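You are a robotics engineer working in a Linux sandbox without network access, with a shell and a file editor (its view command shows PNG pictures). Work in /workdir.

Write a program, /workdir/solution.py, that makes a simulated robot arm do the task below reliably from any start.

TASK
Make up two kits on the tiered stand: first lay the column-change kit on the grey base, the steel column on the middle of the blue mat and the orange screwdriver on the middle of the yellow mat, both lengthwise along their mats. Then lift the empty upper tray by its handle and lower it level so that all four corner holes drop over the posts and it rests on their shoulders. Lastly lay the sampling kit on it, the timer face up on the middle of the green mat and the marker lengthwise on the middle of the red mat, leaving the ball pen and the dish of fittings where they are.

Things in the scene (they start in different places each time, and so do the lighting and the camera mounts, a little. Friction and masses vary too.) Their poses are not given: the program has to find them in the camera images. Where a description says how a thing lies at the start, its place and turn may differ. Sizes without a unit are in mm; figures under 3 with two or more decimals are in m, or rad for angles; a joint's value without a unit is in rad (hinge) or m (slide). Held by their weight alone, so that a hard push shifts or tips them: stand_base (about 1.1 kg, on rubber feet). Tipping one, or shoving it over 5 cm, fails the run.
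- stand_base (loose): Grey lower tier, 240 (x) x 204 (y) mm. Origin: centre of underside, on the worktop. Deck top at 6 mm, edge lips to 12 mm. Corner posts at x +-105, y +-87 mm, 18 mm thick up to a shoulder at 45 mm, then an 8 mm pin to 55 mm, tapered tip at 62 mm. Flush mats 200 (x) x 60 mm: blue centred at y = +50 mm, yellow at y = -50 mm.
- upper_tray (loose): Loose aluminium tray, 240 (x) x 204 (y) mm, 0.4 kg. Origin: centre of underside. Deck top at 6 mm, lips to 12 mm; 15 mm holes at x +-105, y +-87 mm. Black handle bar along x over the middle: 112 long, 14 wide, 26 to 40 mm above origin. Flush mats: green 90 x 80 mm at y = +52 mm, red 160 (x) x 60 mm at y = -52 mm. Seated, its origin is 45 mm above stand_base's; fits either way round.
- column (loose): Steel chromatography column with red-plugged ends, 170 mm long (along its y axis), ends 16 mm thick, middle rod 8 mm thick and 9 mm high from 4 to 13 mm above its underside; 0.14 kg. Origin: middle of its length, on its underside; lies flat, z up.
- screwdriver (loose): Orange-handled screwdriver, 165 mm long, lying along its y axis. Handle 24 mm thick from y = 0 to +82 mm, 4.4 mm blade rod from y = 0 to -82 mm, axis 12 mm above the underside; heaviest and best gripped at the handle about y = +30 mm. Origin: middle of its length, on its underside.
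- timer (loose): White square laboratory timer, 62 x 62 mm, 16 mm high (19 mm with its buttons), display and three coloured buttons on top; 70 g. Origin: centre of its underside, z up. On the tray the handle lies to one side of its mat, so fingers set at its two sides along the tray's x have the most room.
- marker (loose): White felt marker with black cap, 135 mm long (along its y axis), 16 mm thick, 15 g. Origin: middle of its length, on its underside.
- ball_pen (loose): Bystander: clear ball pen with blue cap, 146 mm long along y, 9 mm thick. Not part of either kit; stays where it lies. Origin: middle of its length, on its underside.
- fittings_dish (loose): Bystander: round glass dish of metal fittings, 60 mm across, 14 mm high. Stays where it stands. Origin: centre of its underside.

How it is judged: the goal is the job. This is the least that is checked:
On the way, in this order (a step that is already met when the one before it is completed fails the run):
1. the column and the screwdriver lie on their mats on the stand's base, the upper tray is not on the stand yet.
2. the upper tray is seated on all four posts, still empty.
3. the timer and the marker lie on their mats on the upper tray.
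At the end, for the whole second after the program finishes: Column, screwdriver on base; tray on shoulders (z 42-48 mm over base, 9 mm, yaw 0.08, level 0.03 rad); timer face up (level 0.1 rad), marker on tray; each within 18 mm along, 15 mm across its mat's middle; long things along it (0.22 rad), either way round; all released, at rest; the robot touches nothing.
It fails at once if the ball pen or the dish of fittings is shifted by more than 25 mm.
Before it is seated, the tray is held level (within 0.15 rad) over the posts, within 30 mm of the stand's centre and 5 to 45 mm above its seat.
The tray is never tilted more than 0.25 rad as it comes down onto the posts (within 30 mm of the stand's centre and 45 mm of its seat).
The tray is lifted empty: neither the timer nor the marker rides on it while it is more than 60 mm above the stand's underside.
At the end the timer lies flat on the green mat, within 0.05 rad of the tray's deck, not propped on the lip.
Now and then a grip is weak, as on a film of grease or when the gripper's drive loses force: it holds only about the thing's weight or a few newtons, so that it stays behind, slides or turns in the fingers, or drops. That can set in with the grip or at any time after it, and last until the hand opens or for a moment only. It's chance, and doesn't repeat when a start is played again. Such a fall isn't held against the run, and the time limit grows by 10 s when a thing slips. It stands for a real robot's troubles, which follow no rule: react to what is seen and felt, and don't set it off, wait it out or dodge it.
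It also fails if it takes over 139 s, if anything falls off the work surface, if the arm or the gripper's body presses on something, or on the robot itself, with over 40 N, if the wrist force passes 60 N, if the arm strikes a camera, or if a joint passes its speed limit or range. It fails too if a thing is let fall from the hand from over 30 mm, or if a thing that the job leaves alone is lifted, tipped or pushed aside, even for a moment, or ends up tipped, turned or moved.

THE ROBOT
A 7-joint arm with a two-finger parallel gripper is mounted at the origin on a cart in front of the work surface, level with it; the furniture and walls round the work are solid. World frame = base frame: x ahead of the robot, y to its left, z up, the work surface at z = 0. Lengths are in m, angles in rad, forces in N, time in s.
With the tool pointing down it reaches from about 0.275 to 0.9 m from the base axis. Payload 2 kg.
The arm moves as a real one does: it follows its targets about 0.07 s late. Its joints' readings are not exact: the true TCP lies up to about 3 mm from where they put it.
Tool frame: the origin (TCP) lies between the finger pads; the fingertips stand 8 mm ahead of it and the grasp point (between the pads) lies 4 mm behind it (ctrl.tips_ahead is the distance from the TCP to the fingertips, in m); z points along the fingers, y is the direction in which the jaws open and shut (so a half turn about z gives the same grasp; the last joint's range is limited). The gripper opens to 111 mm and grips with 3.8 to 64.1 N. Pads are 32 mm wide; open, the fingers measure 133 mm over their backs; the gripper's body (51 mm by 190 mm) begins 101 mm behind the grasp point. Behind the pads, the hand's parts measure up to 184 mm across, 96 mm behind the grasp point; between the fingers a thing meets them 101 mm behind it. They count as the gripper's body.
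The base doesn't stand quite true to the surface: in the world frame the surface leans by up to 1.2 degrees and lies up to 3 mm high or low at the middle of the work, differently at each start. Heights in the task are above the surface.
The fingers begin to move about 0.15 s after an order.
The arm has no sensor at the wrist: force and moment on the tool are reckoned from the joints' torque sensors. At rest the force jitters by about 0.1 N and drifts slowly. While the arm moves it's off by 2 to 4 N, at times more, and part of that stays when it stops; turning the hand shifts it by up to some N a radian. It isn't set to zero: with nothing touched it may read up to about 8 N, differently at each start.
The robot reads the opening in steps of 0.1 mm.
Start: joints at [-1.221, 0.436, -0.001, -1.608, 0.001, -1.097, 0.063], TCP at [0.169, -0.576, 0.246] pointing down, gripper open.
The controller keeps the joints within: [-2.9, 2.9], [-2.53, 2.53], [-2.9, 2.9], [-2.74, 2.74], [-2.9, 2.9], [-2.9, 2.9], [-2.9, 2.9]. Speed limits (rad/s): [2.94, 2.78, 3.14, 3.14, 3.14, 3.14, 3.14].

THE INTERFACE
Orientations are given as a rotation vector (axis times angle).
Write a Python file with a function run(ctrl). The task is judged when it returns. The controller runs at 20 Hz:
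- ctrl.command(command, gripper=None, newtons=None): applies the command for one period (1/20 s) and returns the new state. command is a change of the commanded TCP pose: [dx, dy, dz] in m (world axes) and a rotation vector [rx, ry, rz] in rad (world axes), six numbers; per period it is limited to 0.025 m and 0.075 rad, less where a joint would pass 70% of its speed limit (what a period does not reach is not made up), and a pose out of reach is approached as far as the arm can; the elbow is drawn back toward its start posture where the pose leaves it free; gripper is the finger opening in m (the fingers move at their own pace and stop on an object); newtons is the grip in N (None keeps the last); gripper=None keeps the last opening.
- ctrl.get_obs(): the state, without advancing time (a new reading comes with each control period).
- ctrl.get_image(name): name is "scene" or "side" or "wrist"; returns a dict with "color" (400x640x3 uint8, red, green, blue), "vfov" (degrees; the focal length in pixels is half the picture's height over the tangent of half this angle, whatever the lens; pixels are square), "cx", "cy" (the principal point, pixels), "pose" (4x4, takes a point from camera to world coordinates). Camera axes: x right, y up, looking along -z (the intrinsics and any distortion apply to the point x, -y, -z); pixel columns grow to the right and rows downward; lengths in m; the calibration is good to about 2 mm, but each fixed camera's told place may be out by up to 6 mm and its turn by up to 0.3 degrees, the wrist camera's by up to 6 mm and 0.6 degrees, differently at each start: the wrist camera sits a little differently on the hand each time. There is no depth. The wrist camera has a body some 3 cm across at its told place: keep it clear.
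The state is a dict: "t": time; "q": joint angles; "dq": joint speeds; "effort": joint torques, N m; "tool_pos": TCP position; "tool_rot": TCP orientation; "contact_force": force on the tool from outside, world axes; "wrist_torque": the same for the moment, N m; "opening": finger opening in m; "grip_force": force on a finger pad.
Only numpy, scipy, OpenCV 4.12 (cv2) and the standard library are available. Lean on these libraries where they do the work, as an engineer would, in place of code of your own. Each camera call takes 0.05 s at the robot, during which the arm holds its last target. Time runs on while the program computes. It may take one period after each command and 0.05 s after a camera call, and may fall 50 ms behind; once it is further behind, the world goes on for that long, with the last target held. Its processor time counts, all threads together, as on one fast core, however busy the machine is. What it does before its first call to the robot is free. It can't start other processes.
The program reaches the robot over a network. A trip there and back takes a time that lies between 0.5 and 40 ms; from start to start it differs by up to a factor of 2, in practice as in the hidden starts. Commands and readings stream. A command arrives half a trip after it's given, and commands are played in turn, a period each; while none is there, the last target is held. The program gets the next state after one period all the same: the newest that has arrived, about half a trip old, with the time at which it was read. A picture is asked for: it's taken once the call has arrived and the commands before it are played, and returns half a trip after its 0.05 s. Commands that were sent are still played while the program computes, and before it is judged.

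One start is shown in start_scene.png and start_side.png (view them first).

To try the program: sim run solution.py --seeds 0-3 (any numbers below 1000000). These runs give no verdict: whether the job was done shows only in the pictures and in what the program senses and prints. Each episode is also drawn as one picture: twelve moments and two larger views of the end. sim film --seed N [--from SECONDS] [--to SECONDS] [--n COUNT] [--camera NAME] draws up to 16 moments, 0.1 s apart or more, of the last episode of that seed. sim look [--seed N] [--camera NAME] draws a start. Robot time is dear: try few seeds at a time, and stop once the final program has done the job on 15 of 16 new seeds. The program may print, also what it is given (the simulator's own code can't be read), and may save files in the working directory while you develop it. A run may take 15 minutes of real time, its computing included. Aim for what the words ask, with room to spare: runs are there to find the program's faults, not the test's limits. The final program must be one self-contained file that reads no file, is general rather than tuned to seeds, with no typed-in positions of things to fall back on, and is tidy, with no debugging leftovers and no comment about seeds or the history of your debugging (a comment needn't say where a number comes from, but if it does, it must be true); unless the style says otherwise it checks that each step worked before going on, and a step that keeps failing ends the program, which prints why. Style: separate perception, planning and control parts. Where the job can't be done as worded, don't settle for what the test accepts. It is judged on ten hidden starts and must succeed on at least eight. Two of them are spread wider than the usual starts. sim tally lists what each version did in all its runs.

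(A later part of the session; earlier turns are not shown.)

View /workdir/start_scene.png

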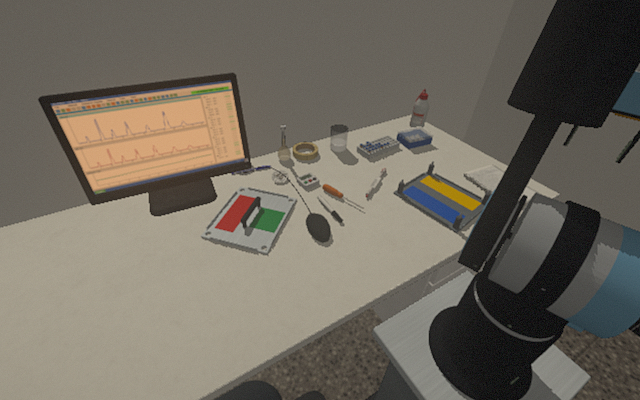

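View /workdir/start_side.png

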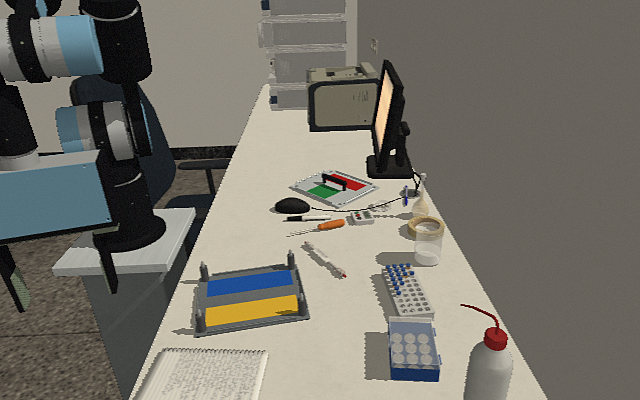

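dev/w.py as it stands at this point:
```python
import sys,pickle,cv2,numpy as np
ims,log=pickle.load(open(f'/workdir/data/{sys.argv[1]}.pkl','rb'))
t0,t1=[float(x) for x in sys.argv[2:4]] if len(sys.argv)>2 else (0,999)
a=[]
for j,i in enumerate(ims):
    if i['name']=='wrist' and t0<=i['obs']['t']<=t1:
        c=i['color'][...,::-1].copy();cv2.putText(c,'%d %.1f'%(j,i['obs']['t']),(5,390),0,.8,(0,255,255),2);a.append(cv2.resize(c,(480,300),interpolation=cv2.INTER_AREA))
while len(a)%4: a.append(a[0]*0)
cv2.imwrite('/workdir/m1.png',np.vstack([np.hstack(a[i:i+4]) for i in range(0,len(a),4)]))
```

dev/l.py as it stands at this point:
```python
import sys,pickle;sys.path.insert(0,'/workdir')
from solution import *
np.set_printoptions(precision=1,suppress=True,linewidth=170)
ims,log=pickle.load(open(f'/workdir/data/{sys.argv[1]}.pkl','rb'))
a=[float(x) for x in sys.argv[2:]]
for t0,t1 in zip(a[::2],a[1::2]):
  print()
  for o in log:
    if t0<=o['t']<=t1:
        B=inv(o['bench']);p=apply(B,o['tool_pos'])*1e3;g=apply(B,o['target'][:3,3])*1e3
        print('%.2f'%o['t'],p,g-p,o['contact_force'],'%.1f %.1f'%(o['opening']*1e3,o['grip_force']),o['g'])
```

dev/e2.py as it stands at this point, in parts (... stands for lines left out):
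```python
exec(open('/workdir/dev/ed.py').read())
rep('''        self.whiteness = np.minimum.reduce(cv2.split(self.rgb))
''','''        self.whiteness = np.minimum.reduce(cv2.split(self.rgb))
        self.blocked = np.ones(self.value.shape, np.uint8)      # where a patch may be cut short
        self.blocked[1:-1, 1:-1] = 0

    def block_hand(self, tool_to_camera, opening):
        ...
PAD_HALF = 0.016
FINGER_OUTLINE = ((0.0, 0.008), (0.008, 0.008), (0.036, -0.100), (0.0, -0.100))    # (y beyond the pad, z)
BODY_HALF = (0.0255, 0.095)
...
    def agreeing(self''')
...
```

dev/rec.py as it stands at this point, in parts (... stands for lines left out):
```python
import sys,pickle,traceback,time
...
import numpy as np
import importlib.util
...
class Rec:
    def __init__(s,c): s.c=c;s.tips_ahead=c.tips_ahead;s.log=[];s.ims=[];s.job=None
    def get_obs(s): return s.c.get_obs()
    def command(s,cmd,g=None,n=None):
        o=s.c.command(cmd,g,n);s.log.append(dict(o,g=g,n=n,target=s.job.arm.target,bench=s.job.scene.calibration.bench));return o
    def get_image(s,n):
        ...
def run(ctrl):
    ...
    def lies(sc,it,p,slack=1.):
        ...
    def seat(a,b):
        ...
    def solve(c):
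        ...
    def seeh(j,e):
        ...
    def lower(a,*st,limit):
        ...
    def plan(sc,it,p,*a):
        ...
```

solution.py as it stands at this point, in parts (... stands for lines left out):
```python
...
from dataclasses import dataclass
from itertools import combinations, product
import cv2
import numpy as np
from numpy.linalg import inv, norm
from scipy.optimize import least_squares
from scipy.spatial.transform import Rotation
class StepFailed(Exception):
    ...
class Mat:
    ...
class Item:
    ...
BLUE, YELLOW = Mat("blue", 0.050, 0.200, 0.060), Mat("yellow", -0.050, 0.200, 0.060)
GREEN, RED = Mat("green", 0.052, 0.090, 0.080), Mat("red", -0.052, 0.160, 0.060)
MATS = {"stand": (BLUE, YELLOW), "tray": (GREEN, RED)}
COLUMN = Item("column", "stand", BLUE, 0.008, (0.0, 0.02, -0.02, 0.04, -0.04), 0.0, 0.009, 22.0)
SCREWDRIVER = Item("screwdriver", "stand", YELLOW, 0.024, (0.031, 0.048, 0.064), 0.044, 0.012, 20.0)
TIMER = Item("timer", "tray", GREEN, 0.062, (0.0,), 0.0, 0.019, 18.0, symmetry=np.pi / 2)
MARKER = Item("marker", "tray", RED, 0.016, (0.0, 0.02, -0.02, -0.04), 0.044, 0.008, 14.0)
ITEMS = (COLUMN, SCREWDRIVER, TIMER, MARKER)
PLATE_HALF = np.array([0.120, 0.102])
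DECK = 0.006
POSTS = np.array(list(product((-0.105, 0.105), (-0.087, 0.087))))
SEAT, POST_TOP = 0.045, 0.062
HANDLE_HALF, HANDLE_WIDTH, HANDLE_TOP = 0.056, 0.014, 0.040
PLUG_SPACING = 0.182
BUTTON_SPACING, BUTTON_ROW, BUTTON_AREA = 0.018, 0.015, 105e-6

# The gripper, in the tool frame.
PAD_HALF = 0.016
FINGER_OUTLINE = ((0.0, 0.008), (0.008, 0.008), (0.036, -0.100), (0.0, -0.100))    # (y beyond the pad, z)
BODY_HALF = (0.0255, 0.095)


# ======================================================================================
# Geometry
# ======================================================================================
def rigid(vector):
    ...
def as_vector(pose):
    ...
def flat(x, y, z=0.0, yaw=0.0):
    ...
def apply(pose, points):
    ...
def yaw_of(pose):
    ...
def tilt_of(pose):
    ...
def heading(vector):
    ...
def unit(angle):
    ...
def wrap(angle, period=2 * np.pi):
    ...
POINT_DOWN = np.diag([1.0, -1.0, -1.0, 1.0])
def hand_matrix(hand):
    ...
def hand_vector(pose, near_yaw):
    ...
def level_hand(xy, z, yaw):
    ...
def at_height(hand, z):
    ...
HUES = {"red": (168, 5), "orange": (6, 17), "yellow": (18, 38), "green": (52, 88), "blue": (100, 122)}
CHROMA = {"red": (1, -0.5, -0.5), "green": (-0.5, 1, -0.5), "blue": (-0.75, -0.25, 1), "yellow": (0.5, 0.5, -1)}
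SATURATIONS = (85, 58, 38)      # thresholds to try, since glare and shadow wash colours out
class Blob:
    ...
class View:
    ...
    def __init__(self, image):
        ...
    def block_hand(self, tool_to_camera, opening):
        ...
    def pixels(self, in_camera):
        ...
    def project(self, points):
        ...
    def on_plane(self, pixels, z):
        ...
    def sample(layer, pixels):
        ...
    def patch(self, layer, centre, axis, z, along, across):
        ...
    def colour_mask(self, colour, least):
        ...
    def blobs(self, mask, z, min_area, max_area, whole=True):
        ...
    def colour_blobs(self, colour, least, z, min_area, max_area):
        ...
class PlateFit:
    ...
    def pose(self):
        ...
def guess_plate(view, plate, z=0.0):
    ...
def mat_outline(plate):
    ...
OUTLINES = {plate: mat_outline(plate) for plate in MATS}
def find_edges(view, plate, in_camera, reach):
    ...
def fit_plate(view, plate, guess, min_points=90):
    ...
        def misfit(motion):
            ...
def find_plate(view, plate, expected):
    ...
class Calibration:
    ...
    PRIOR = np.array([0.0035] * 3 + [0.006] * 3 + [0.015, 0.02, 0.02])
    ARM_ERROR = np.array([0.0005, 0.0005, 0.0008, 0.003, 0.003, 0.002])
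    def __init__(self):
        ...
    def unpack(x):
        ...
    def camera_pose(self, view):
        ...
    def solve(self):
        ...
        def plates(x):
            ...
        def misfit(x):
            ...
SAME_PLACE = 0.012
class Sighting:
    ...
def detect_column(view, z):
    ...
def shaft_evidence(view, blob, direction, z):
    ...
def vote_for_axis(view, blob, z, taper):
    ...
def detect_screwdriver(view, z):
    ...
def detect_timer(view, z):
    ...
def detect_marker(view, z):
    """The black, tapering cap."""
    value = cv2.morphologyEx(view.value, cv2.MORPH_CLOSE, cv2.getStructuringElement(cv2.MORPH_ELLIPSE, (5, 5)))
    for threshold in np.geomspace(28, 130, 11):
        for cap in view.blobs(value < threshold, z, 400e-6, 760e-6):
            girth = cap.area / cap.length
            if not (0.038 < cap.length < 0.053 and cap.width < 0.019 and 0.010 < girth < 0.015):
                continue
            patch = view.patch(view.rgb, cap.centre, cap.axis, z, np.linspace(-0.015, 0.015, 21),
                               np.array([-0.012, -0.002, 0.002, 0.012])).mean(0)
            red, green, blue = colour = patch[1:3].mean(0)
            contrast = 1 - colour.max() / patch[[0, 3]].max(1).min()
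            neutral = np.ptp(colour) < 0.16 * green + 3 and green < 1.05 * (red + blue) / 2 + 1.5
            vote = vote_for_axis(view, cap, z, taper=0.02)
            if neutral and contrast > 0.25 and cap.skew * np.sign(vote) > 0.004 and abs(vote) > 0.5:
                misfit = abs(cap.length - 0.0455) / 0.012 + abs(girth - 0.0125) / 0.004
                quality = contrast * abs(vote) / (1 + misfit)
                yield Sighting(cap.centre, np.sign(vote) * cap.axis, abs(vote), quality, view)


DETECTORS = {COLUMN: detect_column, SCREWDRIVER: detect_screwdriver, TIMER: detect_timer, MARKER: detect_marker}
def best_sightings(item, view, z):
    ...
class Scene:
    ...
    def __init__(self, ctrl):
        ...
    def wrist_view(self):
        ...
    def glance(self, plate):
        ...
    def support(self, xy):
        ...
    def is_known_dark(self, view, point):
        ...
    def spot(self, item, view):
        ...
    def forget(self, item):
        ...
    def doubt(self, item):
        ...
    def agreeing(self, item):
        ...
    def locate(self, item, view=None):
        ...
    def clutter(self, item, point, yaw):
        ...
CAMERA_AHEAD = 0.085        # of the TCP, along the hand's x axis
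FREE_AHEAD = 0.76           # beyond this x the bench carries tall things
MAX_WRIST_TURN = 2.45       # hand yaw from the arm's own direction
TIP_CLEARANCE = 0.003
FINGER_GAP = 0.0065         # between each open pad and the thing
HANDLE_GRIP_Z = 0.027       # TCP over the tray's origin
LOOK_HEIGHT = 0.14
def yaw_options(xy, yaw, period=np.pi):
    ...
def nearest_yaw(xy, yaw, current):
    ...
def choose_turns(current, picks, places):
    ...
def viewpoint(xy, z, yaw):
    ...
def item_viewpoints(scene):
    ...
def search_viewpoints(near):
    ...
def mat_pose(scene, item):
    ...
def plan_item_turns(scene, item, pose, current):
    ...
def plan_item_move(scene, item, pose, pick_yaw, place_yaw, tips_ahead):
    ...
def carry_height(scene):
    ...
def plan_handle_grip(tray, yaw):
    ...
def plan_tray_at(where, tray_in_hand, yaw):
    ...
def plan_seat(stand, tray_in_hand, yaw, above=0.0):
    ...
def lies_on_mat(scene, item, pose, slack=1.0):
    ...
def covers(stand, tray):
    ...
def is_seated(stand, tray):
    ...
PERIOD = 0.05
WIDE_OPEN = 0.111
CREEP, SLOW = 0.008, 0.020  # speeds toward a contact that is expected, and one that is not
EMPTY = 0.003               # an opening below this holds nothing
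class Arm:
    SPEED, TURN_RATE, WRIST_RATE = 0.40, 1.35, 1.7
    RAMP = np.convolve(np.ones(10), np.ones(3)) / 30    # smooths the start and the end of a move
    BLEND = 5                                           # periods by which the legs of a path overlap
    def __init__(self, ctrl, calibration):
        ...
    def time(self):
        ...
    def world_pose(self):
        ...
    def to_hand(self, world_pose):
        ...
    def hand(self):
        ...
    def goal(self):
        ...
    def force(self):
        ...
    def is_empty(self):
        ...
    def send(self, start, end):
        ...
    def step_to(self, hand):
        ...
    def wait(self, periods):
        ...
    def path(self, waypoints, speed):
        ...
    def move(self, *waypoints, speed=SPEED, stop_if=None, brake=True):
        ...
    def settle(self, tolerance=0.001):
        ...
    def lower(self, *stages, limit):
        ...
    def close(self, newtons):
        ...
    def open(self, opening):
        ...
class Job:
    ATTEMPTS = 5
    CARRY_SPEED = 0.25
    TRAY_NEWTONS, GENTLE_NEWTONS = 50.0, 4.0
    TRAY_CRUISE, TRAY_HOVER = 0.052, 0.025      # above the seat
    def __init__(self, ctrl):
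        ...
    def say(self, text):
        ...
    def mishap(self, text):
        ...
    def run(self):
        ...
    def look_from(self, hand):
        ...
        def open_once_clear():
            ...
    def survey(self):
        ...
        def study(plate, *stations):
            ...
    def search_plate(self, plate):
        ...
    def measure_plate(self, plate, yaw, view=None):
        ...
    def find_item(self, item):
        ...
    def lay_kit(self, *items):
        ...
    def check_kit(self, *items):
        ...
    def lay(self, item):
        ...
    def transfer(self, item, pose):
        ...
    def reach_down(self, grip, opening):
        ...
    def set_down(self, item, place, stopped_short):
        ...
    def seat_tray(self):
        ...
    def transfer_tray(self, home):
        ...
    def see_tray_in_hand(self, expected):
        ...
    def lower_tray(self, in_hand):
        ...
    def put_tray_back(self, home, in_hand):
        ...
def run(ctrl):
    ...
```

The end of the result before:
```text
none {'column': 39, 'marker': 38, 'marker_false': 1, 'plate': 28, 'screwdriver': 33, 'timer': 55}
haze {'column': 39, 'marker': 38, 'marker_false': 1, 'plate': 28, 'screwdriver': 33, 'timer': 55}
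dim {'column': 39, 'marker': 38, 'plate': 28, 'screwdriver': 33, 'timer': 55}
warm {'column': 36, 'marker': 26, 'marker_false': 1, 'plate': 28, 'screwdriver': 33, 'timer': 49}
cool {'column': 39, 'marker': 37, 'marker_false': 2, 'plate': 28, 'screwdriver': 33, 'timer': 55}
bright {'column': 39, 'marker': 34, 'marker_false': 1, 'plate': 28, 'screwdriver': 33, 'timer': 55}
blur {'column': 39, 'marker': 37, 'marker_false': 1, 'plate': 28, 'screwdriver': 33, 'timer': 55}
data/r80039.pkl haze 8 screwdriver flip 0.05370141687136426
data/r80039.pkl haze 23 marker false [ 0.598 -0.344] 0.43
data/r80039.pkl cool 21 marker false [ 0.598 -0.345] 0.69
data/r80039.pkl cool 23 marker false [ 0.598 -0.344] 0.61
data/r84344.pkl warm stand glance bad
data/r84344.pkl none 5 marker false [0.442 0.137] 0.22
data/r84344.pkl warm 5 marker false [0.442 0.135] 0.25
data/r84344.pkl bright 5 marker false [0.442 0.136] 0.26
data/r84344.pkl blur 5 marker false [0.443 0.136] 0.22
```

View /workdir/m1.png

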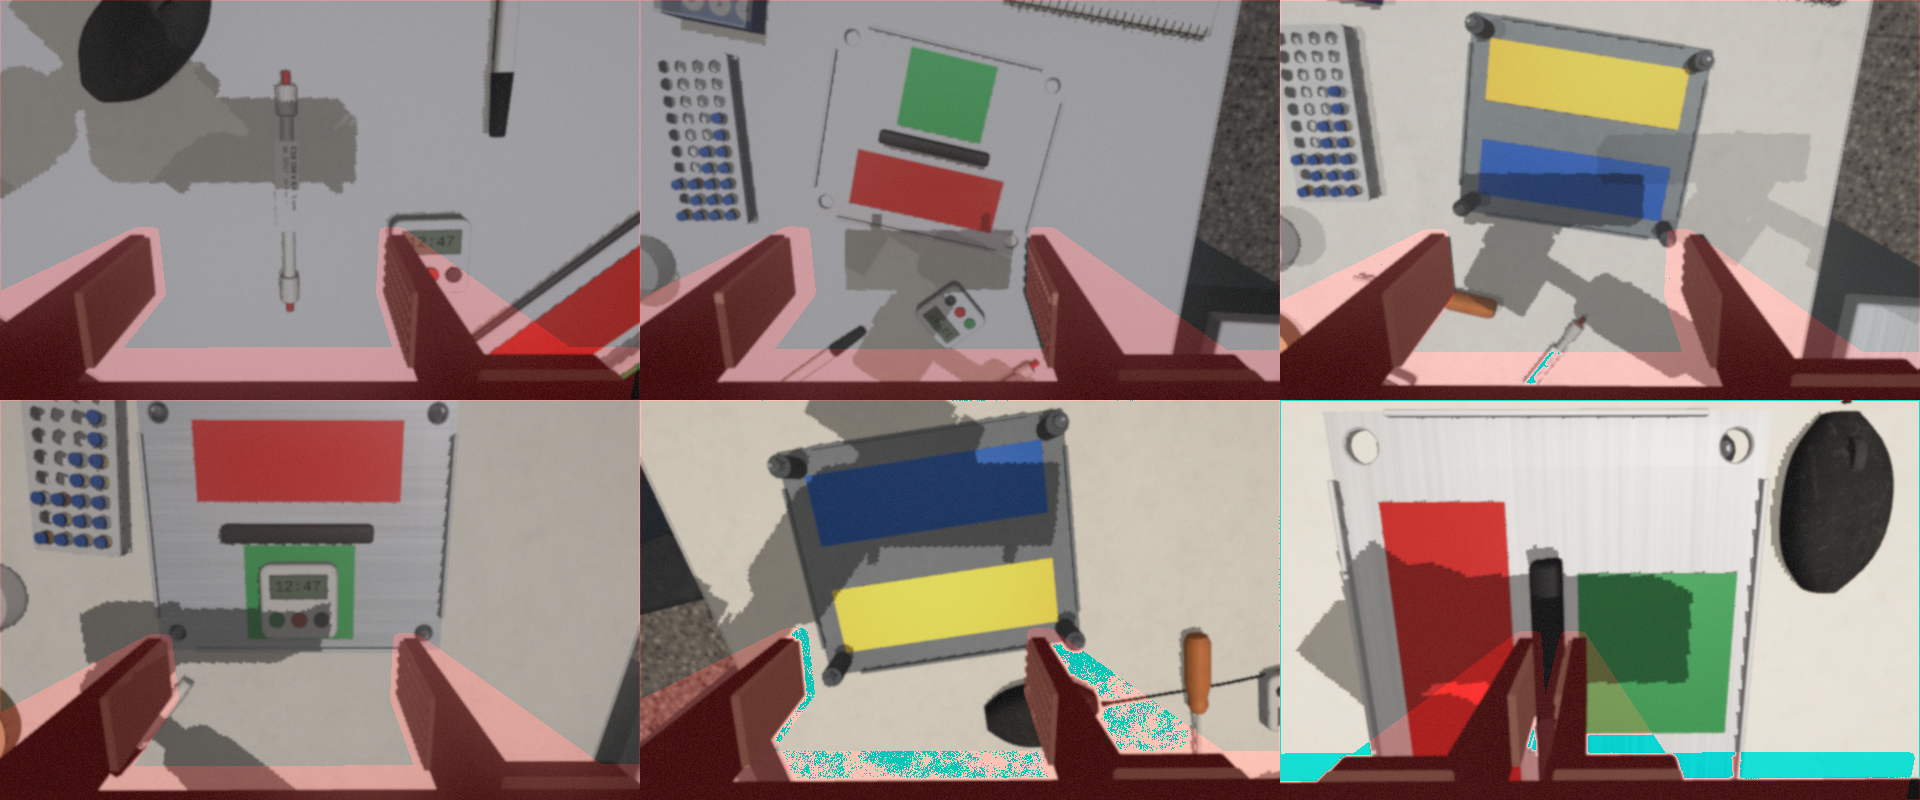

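```bash
cd /workdir; cat > dev/e3.py <<'E'
exec(open('/workdir/dev/ed.py').read())
rep("neutral = np.ptp(colour) < 0.16 * green + 3 and green < 1.05 * (red + blue) / 2 + 1.5","black = blue < 1.3 * red + 4 and green < 1.05 * (red + blue) / 2 + 1.5    # not the pen, nor the display")
rep("if neutral and contrast","if black and contrast")
rep("(0.036, -0.100)","(0.024, -0.100)")
save()
E
python3 dev/e3.py; OMP_NUM_THREADS=1 python3 dev/stress.py
cat > dev/mkfault.py <<'E'
import sys
r=open('/workdir/dev/rec.py').read()
r=r.replace("        o=s.c.command(cmd,g,n);","""        if g==0 and s.log and s.log[-1]['g']!=0: s.k=getattr(s,'k',0)+1;s.n=0
        s.n=getattr(s,'n',0)+1;f=FAULT.get(getattr(s,'k',0));gg,nn=g,n
        if f and g==0:
            if s.n==int(f[0]*20): s.w=s.log[-1]['opening']+f[2];print('      INJECT %.1f'%s.log[-1]['t'])
            if int(f[0]*20)<=s.n<int(f[0]*20)+f[1]: gg=s.w
        o=s.c.command(cmd,gg,nn);""")+"\nFAULT=%s\n"%sys.argv[2]
open(f'/workdir/dev/{sys.argv[1]}.py','w').write(r)
E
python3 dev/mkfault.py fa "{1:(1.9,6,.012),4:(2.5,6,.012)}"
python3 dev/mkfault.py fb "{2:(2.0,6,.012),5:(2.2,6,.012),7:(2.0,6,.012)}"
python3 dev/mkfault.py fc "{3:(3.7,6,.012),5:(3.2,6,.012)}"
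sim run dev/fa.py --seeds 20; sim run dev/fb.py --seeds 21; sim run dev/fc.py --seeds 22
```

```text
none {'column': 39, 'marker': 41, 'marker_false': 1, 'plate': 28, 'screwdriver': 33, 'timer': 55}
haze {'column': 39, 'marker': 41, 'plate': 28, 'screwdriver': 33, 'timer': 55}
dim {'column': 39, 'marker': 41, 'plate': 28, 'screwdriver': 33, 'timer': 55}
warm {'column': 36, 'marker': 41, 'marker_false': 2, 'plate': 28, 'screwdriver': 33, 'timer': 49}
cool {'column': 39, 'marker': 41, 'marker_false': 1, 'plate': 28, 'screwdriver': 33, 'timer': 55}
bright {'column': 39, 'marker': 41, 'marker_false': 1, 'plate': 28, 'screwdriver': 33, 'timer': 55}
blur {'column': 39, 'marker': 40, 'marker_false': 1, 'plate': 28, 'screwdriver': 33, 'timer': 55}
data/r80039.pkl haze 8 screwdriver flip 0.05370141687136426
data/r84344.pkl warm stand glance bad
data/r84344.pkl none 5 marker false [0.442 0.137] 0.22
data/r84344.pkl warm 5 marker false [0.442 0.135] 0.25
data/r84344.pkl cool 9 marker false [0.463 0.199] 0.16
data/r84344.pkl bright 5 marker false [0.442 0.136] 0.26
data/r84344.pkl blur 5 marker false [0.443 0.136] 0.22
data/r86779.pkl warm 3 marker false [ 0.75 -0.29] 0.15
seed 20: ran (104.17 s, 0.17 s of it while the program computed)
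  peaks (forces smoothed over 0.04 s; joint_speed as a share of its limit): {'wrist_N': 23.88, 'joint_speed': 0.49}
  printed:
          cal 4 [-2.4  0.9  0.1  3.7  4.9  1.8] [ -1.8 -14.7 -11.1]
      11.2 s  surveyed the bench
          pick [ 457.5 -136.8   11. ] yaw 1.32 -> 0.02 grip -0 clutter 0.00 2 2
          met 17.8 [-3.2  3.4 26.8] left 5.3
          cal 4 [-2.4 -0.   3.6  3.8  4.9  1.8] [ -5.5 -14.7 -11.1]
          INJECT 19.8
      20.6 s  the column slipped out of the fingers
          off column [-6.1 36.2  0. ] 0.241
          pick [ 425.9 -276.1   17. ] yaw 0.26 -> 0.02 grip 40 clutter 0.20 2 2
          met 27.2 [-0.6  0.9 12.4] left 2.5
      27.2 s  the fingers met something on the way down
          met 31.6 [-1.5  1.4 23.1] left 3.0
      33.4 s  the column lies on its mat
          pick [597.   29.2  11. ] yaw -0.63 -> 0.02 grip 31 clutter 0.34 2 2
          met 45.3 [-0.9  0.7 12.7] left 0.8
      47.0 s  the screwdriver lies on its mat
          off column [ 0.1 -0.5  0. ] 0.003
          off screwdriver [1.3 0.4 0. ] 0.003
          INJECT 57.9
      58.7 s  the tray slipped out of the fingers
          inhand [-0.8 -0.4  0.6 -2.9  7.8  0.6]
          inhand [-0.  -0.  -0.  -0.3 -0.3  0.3]
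          met 73.8 [-0.2  2.8 15.5] left 3.1
          seat [ 0.4  0.4 44.1] 0.001 0.007
      75.7 s  the tray is seated
          pick [ 551.3 -162.4   11. ] yaw -1.38 -> -1.55 grip -0 clutter 0.00 5 5
          met 86.7 [-0.5  2.2 12.4] left 2.6
      88.3 s  the timer lies on its mat
          pick [ 669.2 -160.1   11. ] yaw 1.02 -> 0.02 grip -0 clutter 0.00 2 2
          met 99.9 [-1.3  2.5 11.6] left 3.0
     101.6 s  the marker lies on its mat
          off timer [-1.9 -1.5 -0. ] 0.002
          off marker [ 0.1 -1.4 -0. ] 0.012
     102.8 s  both kits are made up
    rec r97970
seed 20 drawn, picture: /workdir/pics/film_13_20.png
1 run
seed 21: ran (113.22 s, 0.32 s of it while the program computed)
  peaks (forces smoothed over 0.04 s; joint_speed as a share of its limit): {'wrist_N': 17.62, 'joint_speed': 0.56}
  printed:
          cal 4 [-0.5  3.2  1.6  0.9 -5.  -1.2] [12.9 -6.4 16. ]
      11.0 s  surveyed the bench
          pick [ 513.3 -130.9   11. ] yaw 1.45 -> -0.15 grip 0 clutter 0.00 3 3
          met 17.0 [-0.4  2.4 11.5] left 7.6
          cal 4 [-0.5  2.8  2.9  0.9 -5.  -1.2] [11.5 -6.4 16.1]
          met 23.2 [-2.2  0.4 13.9] left 1.0
      25.0 s  the column lies on its mat
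          pick [551.7   4.5  11. ] yaw -1.32 -> -0.15 grip 31 clutter 0.00 3 3
          INJECT 31.9
      32.7 s  the screwdriver slipped out of the fingers
          pick [396.1 141.8  11. ] yaw 0.25 -> -0.15 grip 64 clutter 0.23 2 2
          met 44.2 [-2.6  1.8 11.9] left 2.1
      45.9 s  the screwdriver lies on its mat
          off column [-1.8  0.2  0. ] 0.002
          off screwdriver [-0.7  0.5  0. ] 0.013
          inhand [-0.2 -0.4  0.2  5.8 -6.4  0.7]
          inhand [-0.1  0.1 -0.   0.  -0.2  0.4]
          met 62.3 [-2.2 -0.1 16.4] left 2.9
          seat [-0.3  1.2 44. ] 0.002 0.001
      64.0 s  the tray is seated
          pick [418.8 -75.3  11. ] yaw 1.39 -> 1.42 grip 0 clutter 0.00 2 2
          INJECT 72.9
      73.9 s  the timer slipped out of the fingers
          pick [416.2 180.1  11. ] yaw 1.41 -> 1.42 grip 0 clutter 0.02 2 2
          met 86.4 [0.3 0.9 6.7] left 0.9
      88.0 s  the timer lies on its mat
          pick [711.7  29.1  11. ] yaw -1.07 -> -0.15 grip -0 clutter 0.00 2 2
          INJECT 97.2
      98.0 s  the marker slipped out of the fingers
          pick [548.6 167.5  11. ] yaw -0.46 -> -0.15 grip 0 clutter 0.00 2 2
          met 109.2 [-0.3  1.8  6.6] left 3.3
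     110.8 s  the marker lies on its mat
          off timer [-0.7 -0.9 -0. ] -0.006
          off marker [ 1.   1.2 -0. ] 0.009
     111.7 s  both kits are made up
    rec r71280
seed 21 drawn, picture: /workdir/pics/film_14_21.png
1 run
seed 22: ran (75.23 s, 0.2 s of it while the program computed)
  peaks (forces smoothed over 0.04 s; joint_speed as a share of its limit): {'wrist_N': 32.83, 'joint_speed': 0.48}
  printed:
          cal 4 [-2.3 -1.7 -0.4 -3.9  1.   0.8] [ 1.1 -7.5  5.5]
      11.0 s  surveyed the bench
          pick [664.2   0.6  11. ] yaw 1.59 -> 0.08 grip 0 clutter 0.12 2 2
          met 16.3 [-2.4 -0.3 12.8] left 9.6
          cal 4 [-2.3 -1.5 -0.9 -3.8  1.   0.8] [ 1.6 -7.5  5.5]
          met 21.8 [ 0.3  1.4 15.2] left 1.6
      23.5 s  the column lies on its mat
          pick [602.1   3.   11. ] yaw -1.19 -> 0.08 grip 31 clutter 0.07 2 2
          met 33.7 [-0.8 -0.3  7.8] left 1.4
      35.4 s  the screwdriver lies on its mat
          off column [-1.5  0.1  0. ] 0.003
          off screwdriver [1.7 1.6 0. ] 0.001
          INJECT 45.7
          inhand [ -1.8  -0.2 -53.2   3.1  -2.3  -1. ]
      47.0 s  the tray slipped out of the fingers
          seat [-1.6  0.1 44.2] -0.002 0.006
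      48.2 s  the tray is seated
          pick [ 585.1 -127.5   11. ] yaw -1.71 -> -1.49 grip 0 clutter 0.00 4 4
          met 59.1 [-1.9  0.6  6.8] left 2.1
      60.8 s  the timer lies on its mat
          pick [431.7 -73.3  11. ] yaw -1.10 -> 0.08 grip -0 clutter 0.17 3 3
          INJECT 69.9
          met 70.7 [-1.9  1.  21.3] left 14.9
      70.7 s  the marker has shifted in the fingers; easing it down
          met 71.2 [-1.2  2.3 16.7] left 10.2
      71.2 s  the marker slipped out of the fingers
      72.9 s  the marker lies on its mat
          off timer [ 1.   0.7 -0. ] 0.007
          off marker [ 3.5  1.2 -0. ] 0.049
      73.8 s  both kits are made up
    rec r94062
seed 22 drawn, picture: /workdir/pics/film_15_22.png
1 run
```

View /workdir/pics/film_13_20.png

```bash
cd /workdir; python3 dev/w.py r71280 30 112; cp m1.png m2.png; python3 dev/w.py r97970 20 76; python3 dev/l.py r94062 69.8 71.5
```

View /workdir/m2.png

View /workdir/m1.png

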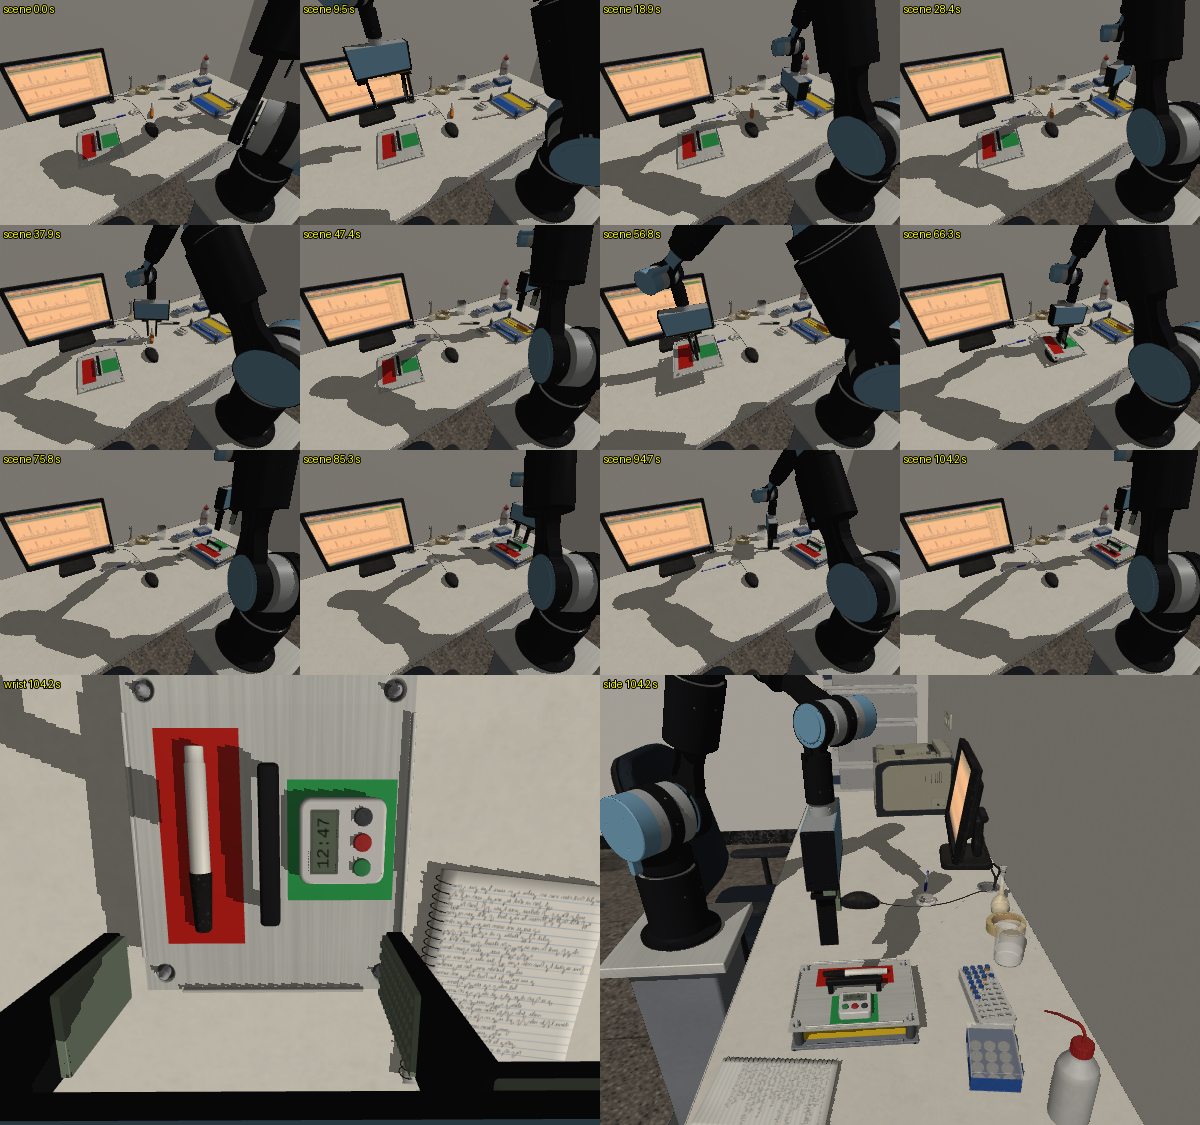

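```text

69.81 [ 518.1 -352.   119.7] [-0.2 -0.2 -5.8] [ 0.6 -2.8 -6.6] 15.5 14.0 0.0
69.86 [ 518.9 -352.4  117.4] [-0.9  0.2 -7.3] [ 0.9 -3.4 -6. ] 15.5 14.0 0.0
69.91 [ 519.2 -352.5  114. ] [-1.3  0.3 -8.4] [ 0.8 -3.8 -5.8] 15.5 14.0 0.0
69.96 [ 519.1 -352.5  109.6] [-1.1  0.3 -8.4] [ 0.7 -3.5 -5.7] 15.5 14.0 0.0
70.01 [ 518.6 -352.3  104.4] [-0.7  0.2 -7.8] [ 0.2 -4.3 -5.7] 15.5 14.0 0.0
70.06 [ 518.1 -352.1   99.1] [-0.1 -0.  -7. ] [ 0.5 -4.1 -5.1] 18.8 0.0 0.0
70.11 [ 517.7 -352.    94. ] [ 0.2 -0.2 -2.8] [ 0.5 -4.9 -5.9] 24.4 0.0 0.0
70.16 [ 517.2 -351.7   90.1] [ 0.8 -0.5 -0.9] [ 0.5 -5.4 -5.9] 26.5 0.0 0.0
70.21 [ 516.9 -351.5   87.9] [ 1.1 -0.7 -0.7] [ 0.4 -5.1 -5.2] 27.1 0.0 0.0
70.26 [ 517.3 -351.8   86.7] [ 0.7 -0.4 -1.5] [ 0.3 -5.2 -4.8] 27.3 0.0 0.0
70.31 [ 517.8 -352.2   85.8] [ 0.1 -0.  -2.6] [ 0.3 -5.  -4.8] 27.4 0.0 0.0
70.36 [ 518.2 -352.4   84.6] [-0.2  0.2 -3.4] [ 0.1 -5.  -4.7] 24.2 0.0 0.0
70.41 [ 518.3 -352.5   83. ] [-0.3  0.3 -3.8] [ 0.3 -4.6 -4.7] 13.8 0.0 0.0
70.46 [ 518.2 -352.5   81.1] [-0.3  0.3 -3.9] [ 0.1 -4.8 -4.7] 4.9 0.0 0.0
70.51 [ 518.1 -352.4   79. ] [-0.2  0.2 -3.7] [ 0.6 -4.7 -5.1] 1.7 0.0 0.0
70.56 [ 518.  -352.4   76.7] [-0.1  0.2 -3.5] [ 0.3 -4.6 -5.2] 0.6 0.0 0.0
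70.61 [ 518.  -352.3   74.7] [-0.   0.1 -2.4] [-0.8 -2.2 14.5] 0.5 9.0 0.0
70.66 [ 518.1 -352.6   74.2] [-0.1  0.4  0.7] [-3.7  2.2 36.6] 0.5 16.9 0.0
70.71 [ 518.2 -352.5   74. ] [-0.3  0.3  0.9] [-1.1 -3.9 -5.5] 0.5 0.2 0.0
70.76 [ 518.1 -352.2   74. ] [-0.2 -0.   0.9] [-0.5 -4.5 -5. ] 0.5 0.4 0.0
70.81 [ 517.9 -352.1   74. ] [ 0.  -0.1  0.9] [-0.3 -4.6 -5.5] 0.5 0.2 0.0
70.86 [ 517.7 -352.    74.1] [ 0.2 -0.2  0.8] [ 0.2 -4.7 -5.5] 0.5 0.0 0.0
70.91 [ 517.5 -351.9   74.1] [ 0.5 -0.3  0.8] [ 0.4 -4.8 -5.4] 0.5 0.0 0.0
70.96 [ 517.3 -351.9   74.2] [ 0.7 -0.3 -0.1] [ 0.4 -4.7 -5.4] 0.5 0.0 0.0
71.01 [ 517.3 -352.    74.4] [ 0.6 -0.2 -1.2] [ 0.6 -4.9 -5.2] 0.5 0.0 0.0
71.06 [ 517.3 -352.    74.1] [ 0.7 -0.2 -1.9] [ 0.5 -4.9 -5.2] 0.5 0.0 0.0
71.11 [ 517.4 -352.2   73.6] [ 0.6 -0.  -2.4] [-0.8 -2.5 11.3] 0.5 7.9 0.0
71.16 [ 517.6 -352.6   73.4] [0.4 0.4 0.4] [-2.8 -1.2 20.1] 0.5 11.6 0.0
71.21 [ 517.9 -353.    73.7] [0.  0.8 0.1] [-1.  -3.9  3.9] 0.5 4.6 0.028999999999999998
71.26 [ 518.  -353.    73.8] [-0.1  0.8 -0. ] [ 0.2 -5.1 -1.1] 0.5 2.5 0.028999999999999998
71.31 [ 518.  -352.8   73.8] [-0.   0.6 -0. ] [ 0.7 -5.  -2.4] 0.5 1.8 0.028999999999999998
71.36 [ 517.9 -352.5   73.8] [ 0.1  0.3 -0. ] [ 0.3 -4.5 -6. ] 3.8 0.0 0.028999999999999998
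71.41 [ 517.8 -352.2   73.8] [ 0.1 -0.   0. ] [ 0.7 -4.5 -5.7] 14.3 0.0 0.028999999999999998
71.46 [ 517.7 -352.    73.7] [ 0.2 -0.2  0. ] [ 0.7 -4.5 -5.7] 23.7 0.0 0.028999999999999998
```

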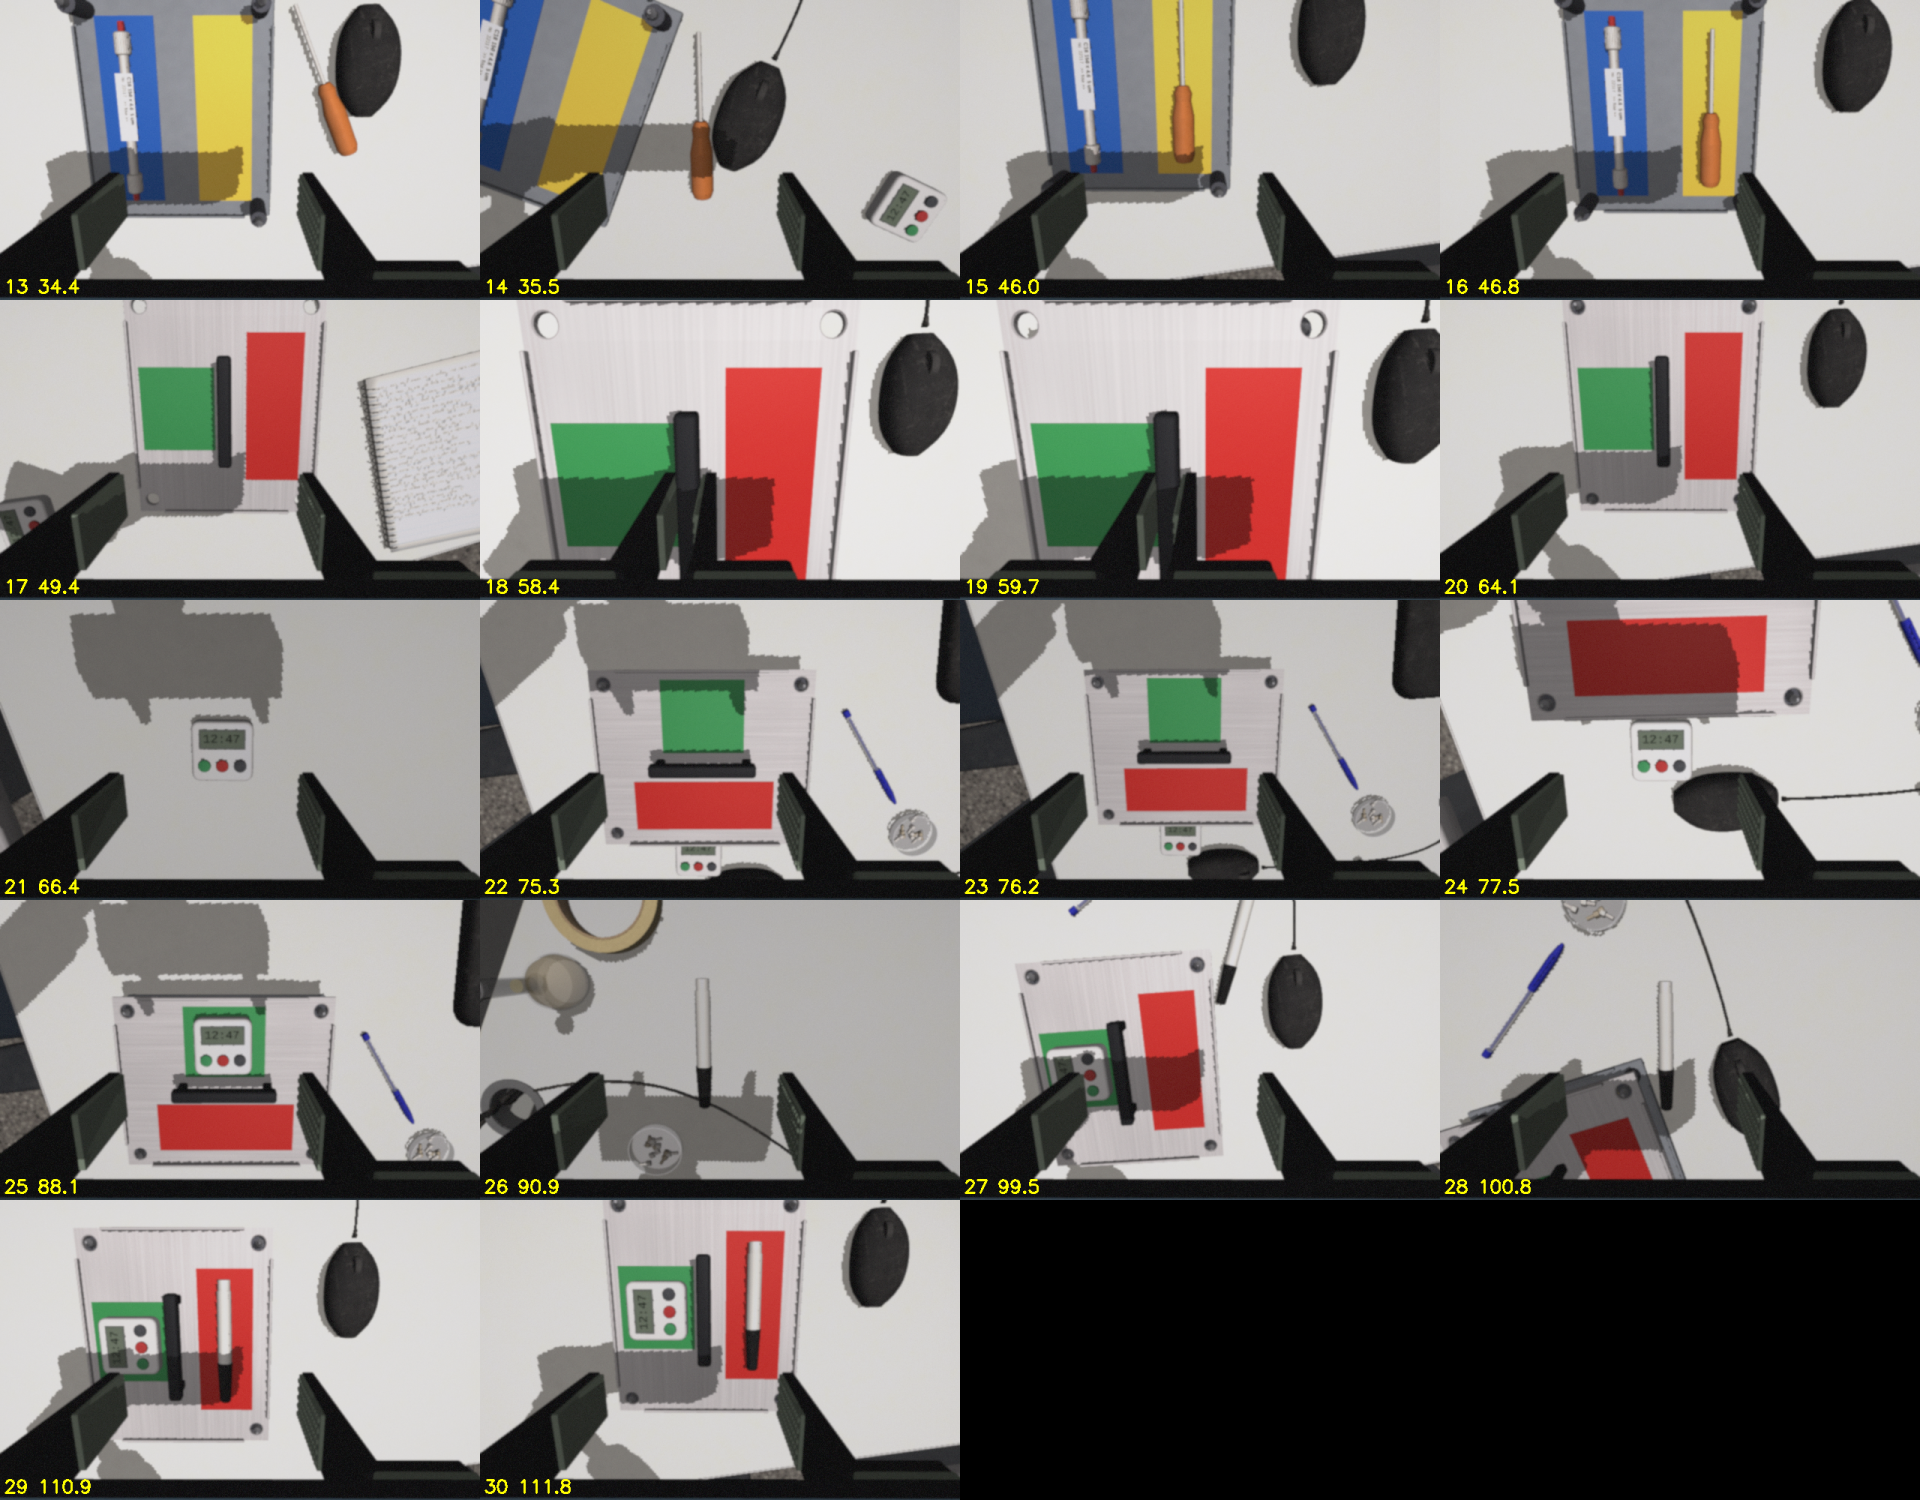

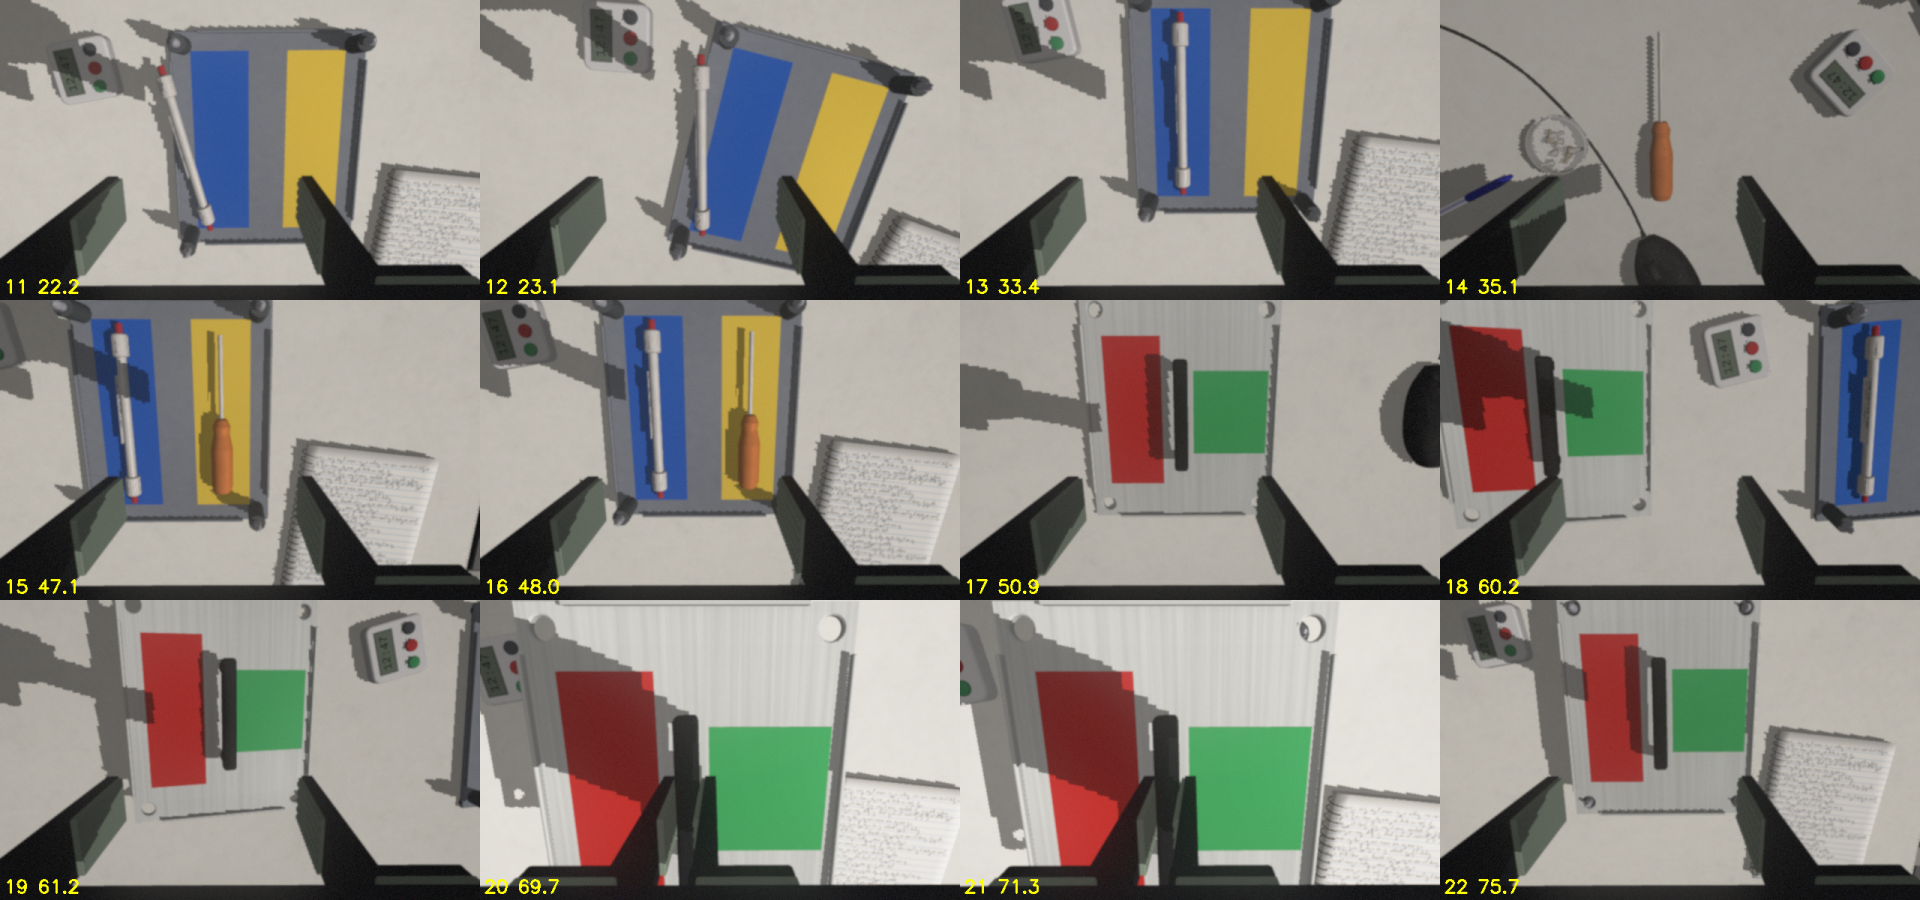

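```bash
cd /workdir; python3 -c "
import cv2,numpy as np
a=cv2.resize(cv2.imread('pics/look_1.png')[50:230,180:340],None,fx=5,fy=5,interpolation=cv2.INTER_CUBIC)
b=cv2.resize(cv2.imread('pics/look_15.png')[50:230,320:480],None,fx=5,fy=5,interpolation=cv2.INTER_CUBIC)
cv2.imwrite('m1.png',np.hstack([a,b]))"
```

View /workdir/m1.png

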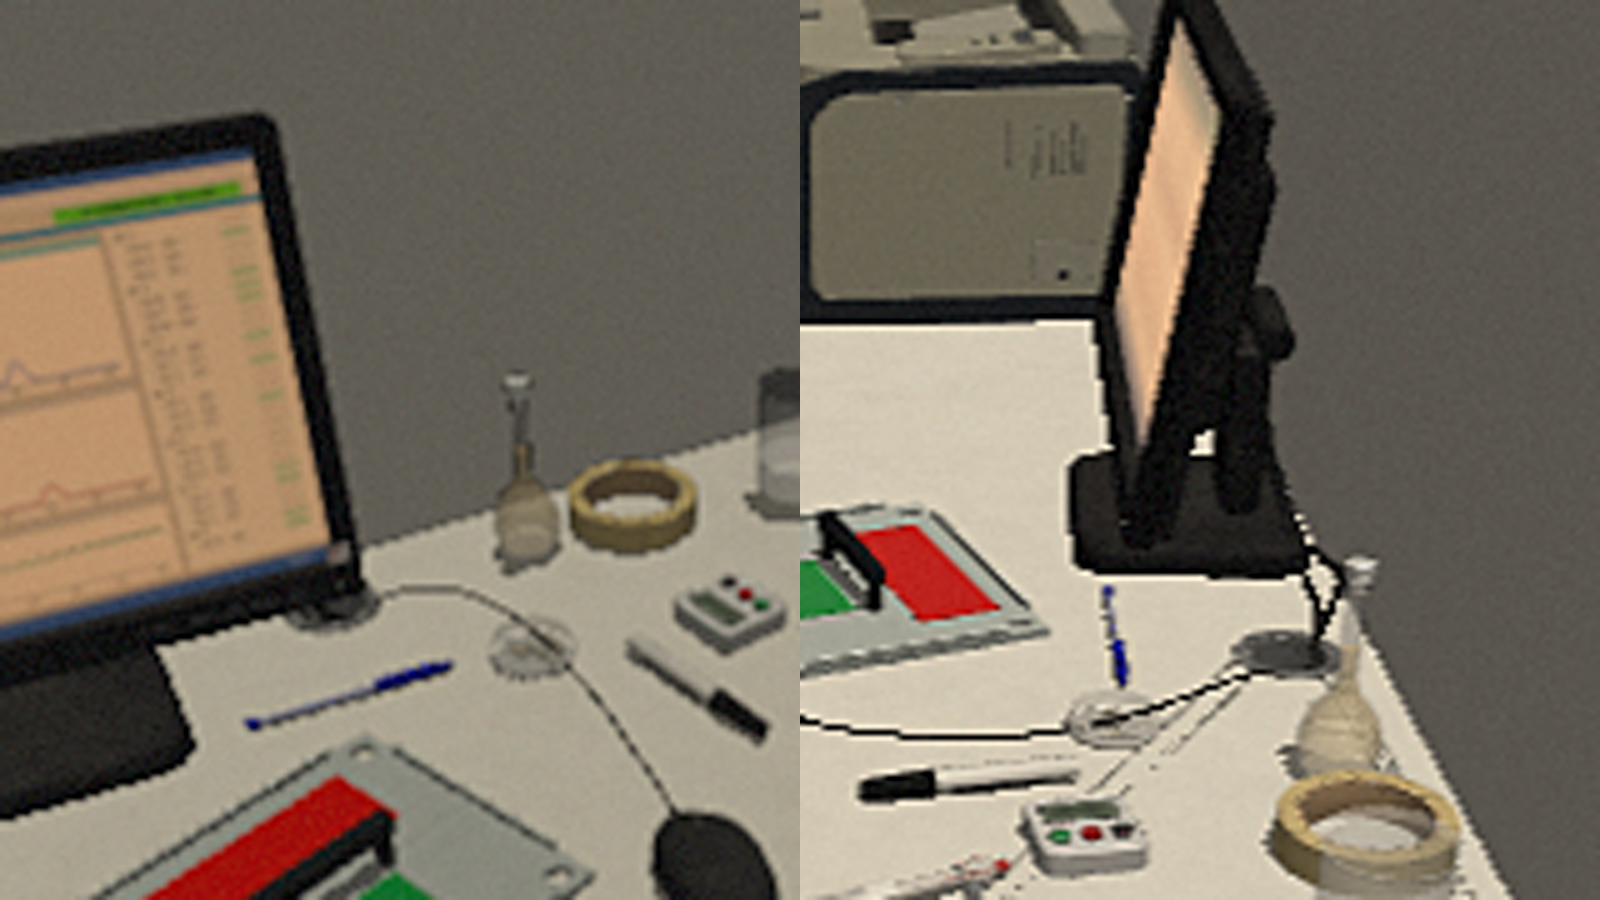

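```bash
cd /workdir; python3 - <<'E'
import numpy as np
cams=[(65.9517,316.05,192.97,[[-0.5246,  0.5413, -0.6571, -0.0531],[-0.8513, -0.3292,  0.4085,  0.4597],[ 0.0048,  0.7737,  0.6335,  0.6446]]),
(49.289,326.83,199.5,[[ 0.9991,  0.0398, -0.0161,  0.5377],[-0.0335,  0.4877, -0.8724, -1.1174],[-0.0269,  0.8721,  0.4885,  0.6628]])]
for pts in [((234,73.6),(407,73)),((251.5,168),(385,158)),((283.4,126),(432,164.5))]:
    A=0;b=0
    for (v,cx,cy,P),(u,w) in zip(cams,pts):
        P=np.array(P);F=200/np.tan(np.radians(v/2));d=P[:,:3]@[(u-cx)/F,-(w-cy)/F,-1];d/=np.linalg.norm(d);M=np.eye(3)-np.outer(d,d);A=A+M;b=b+M@P[:,3]
    print(np.linalg.solve(A,b).round(3))
E
```

```text
[0.813 0.193 0.353]
[0.759 0.203 0.072]
[0.868 0.026 0.126]
```

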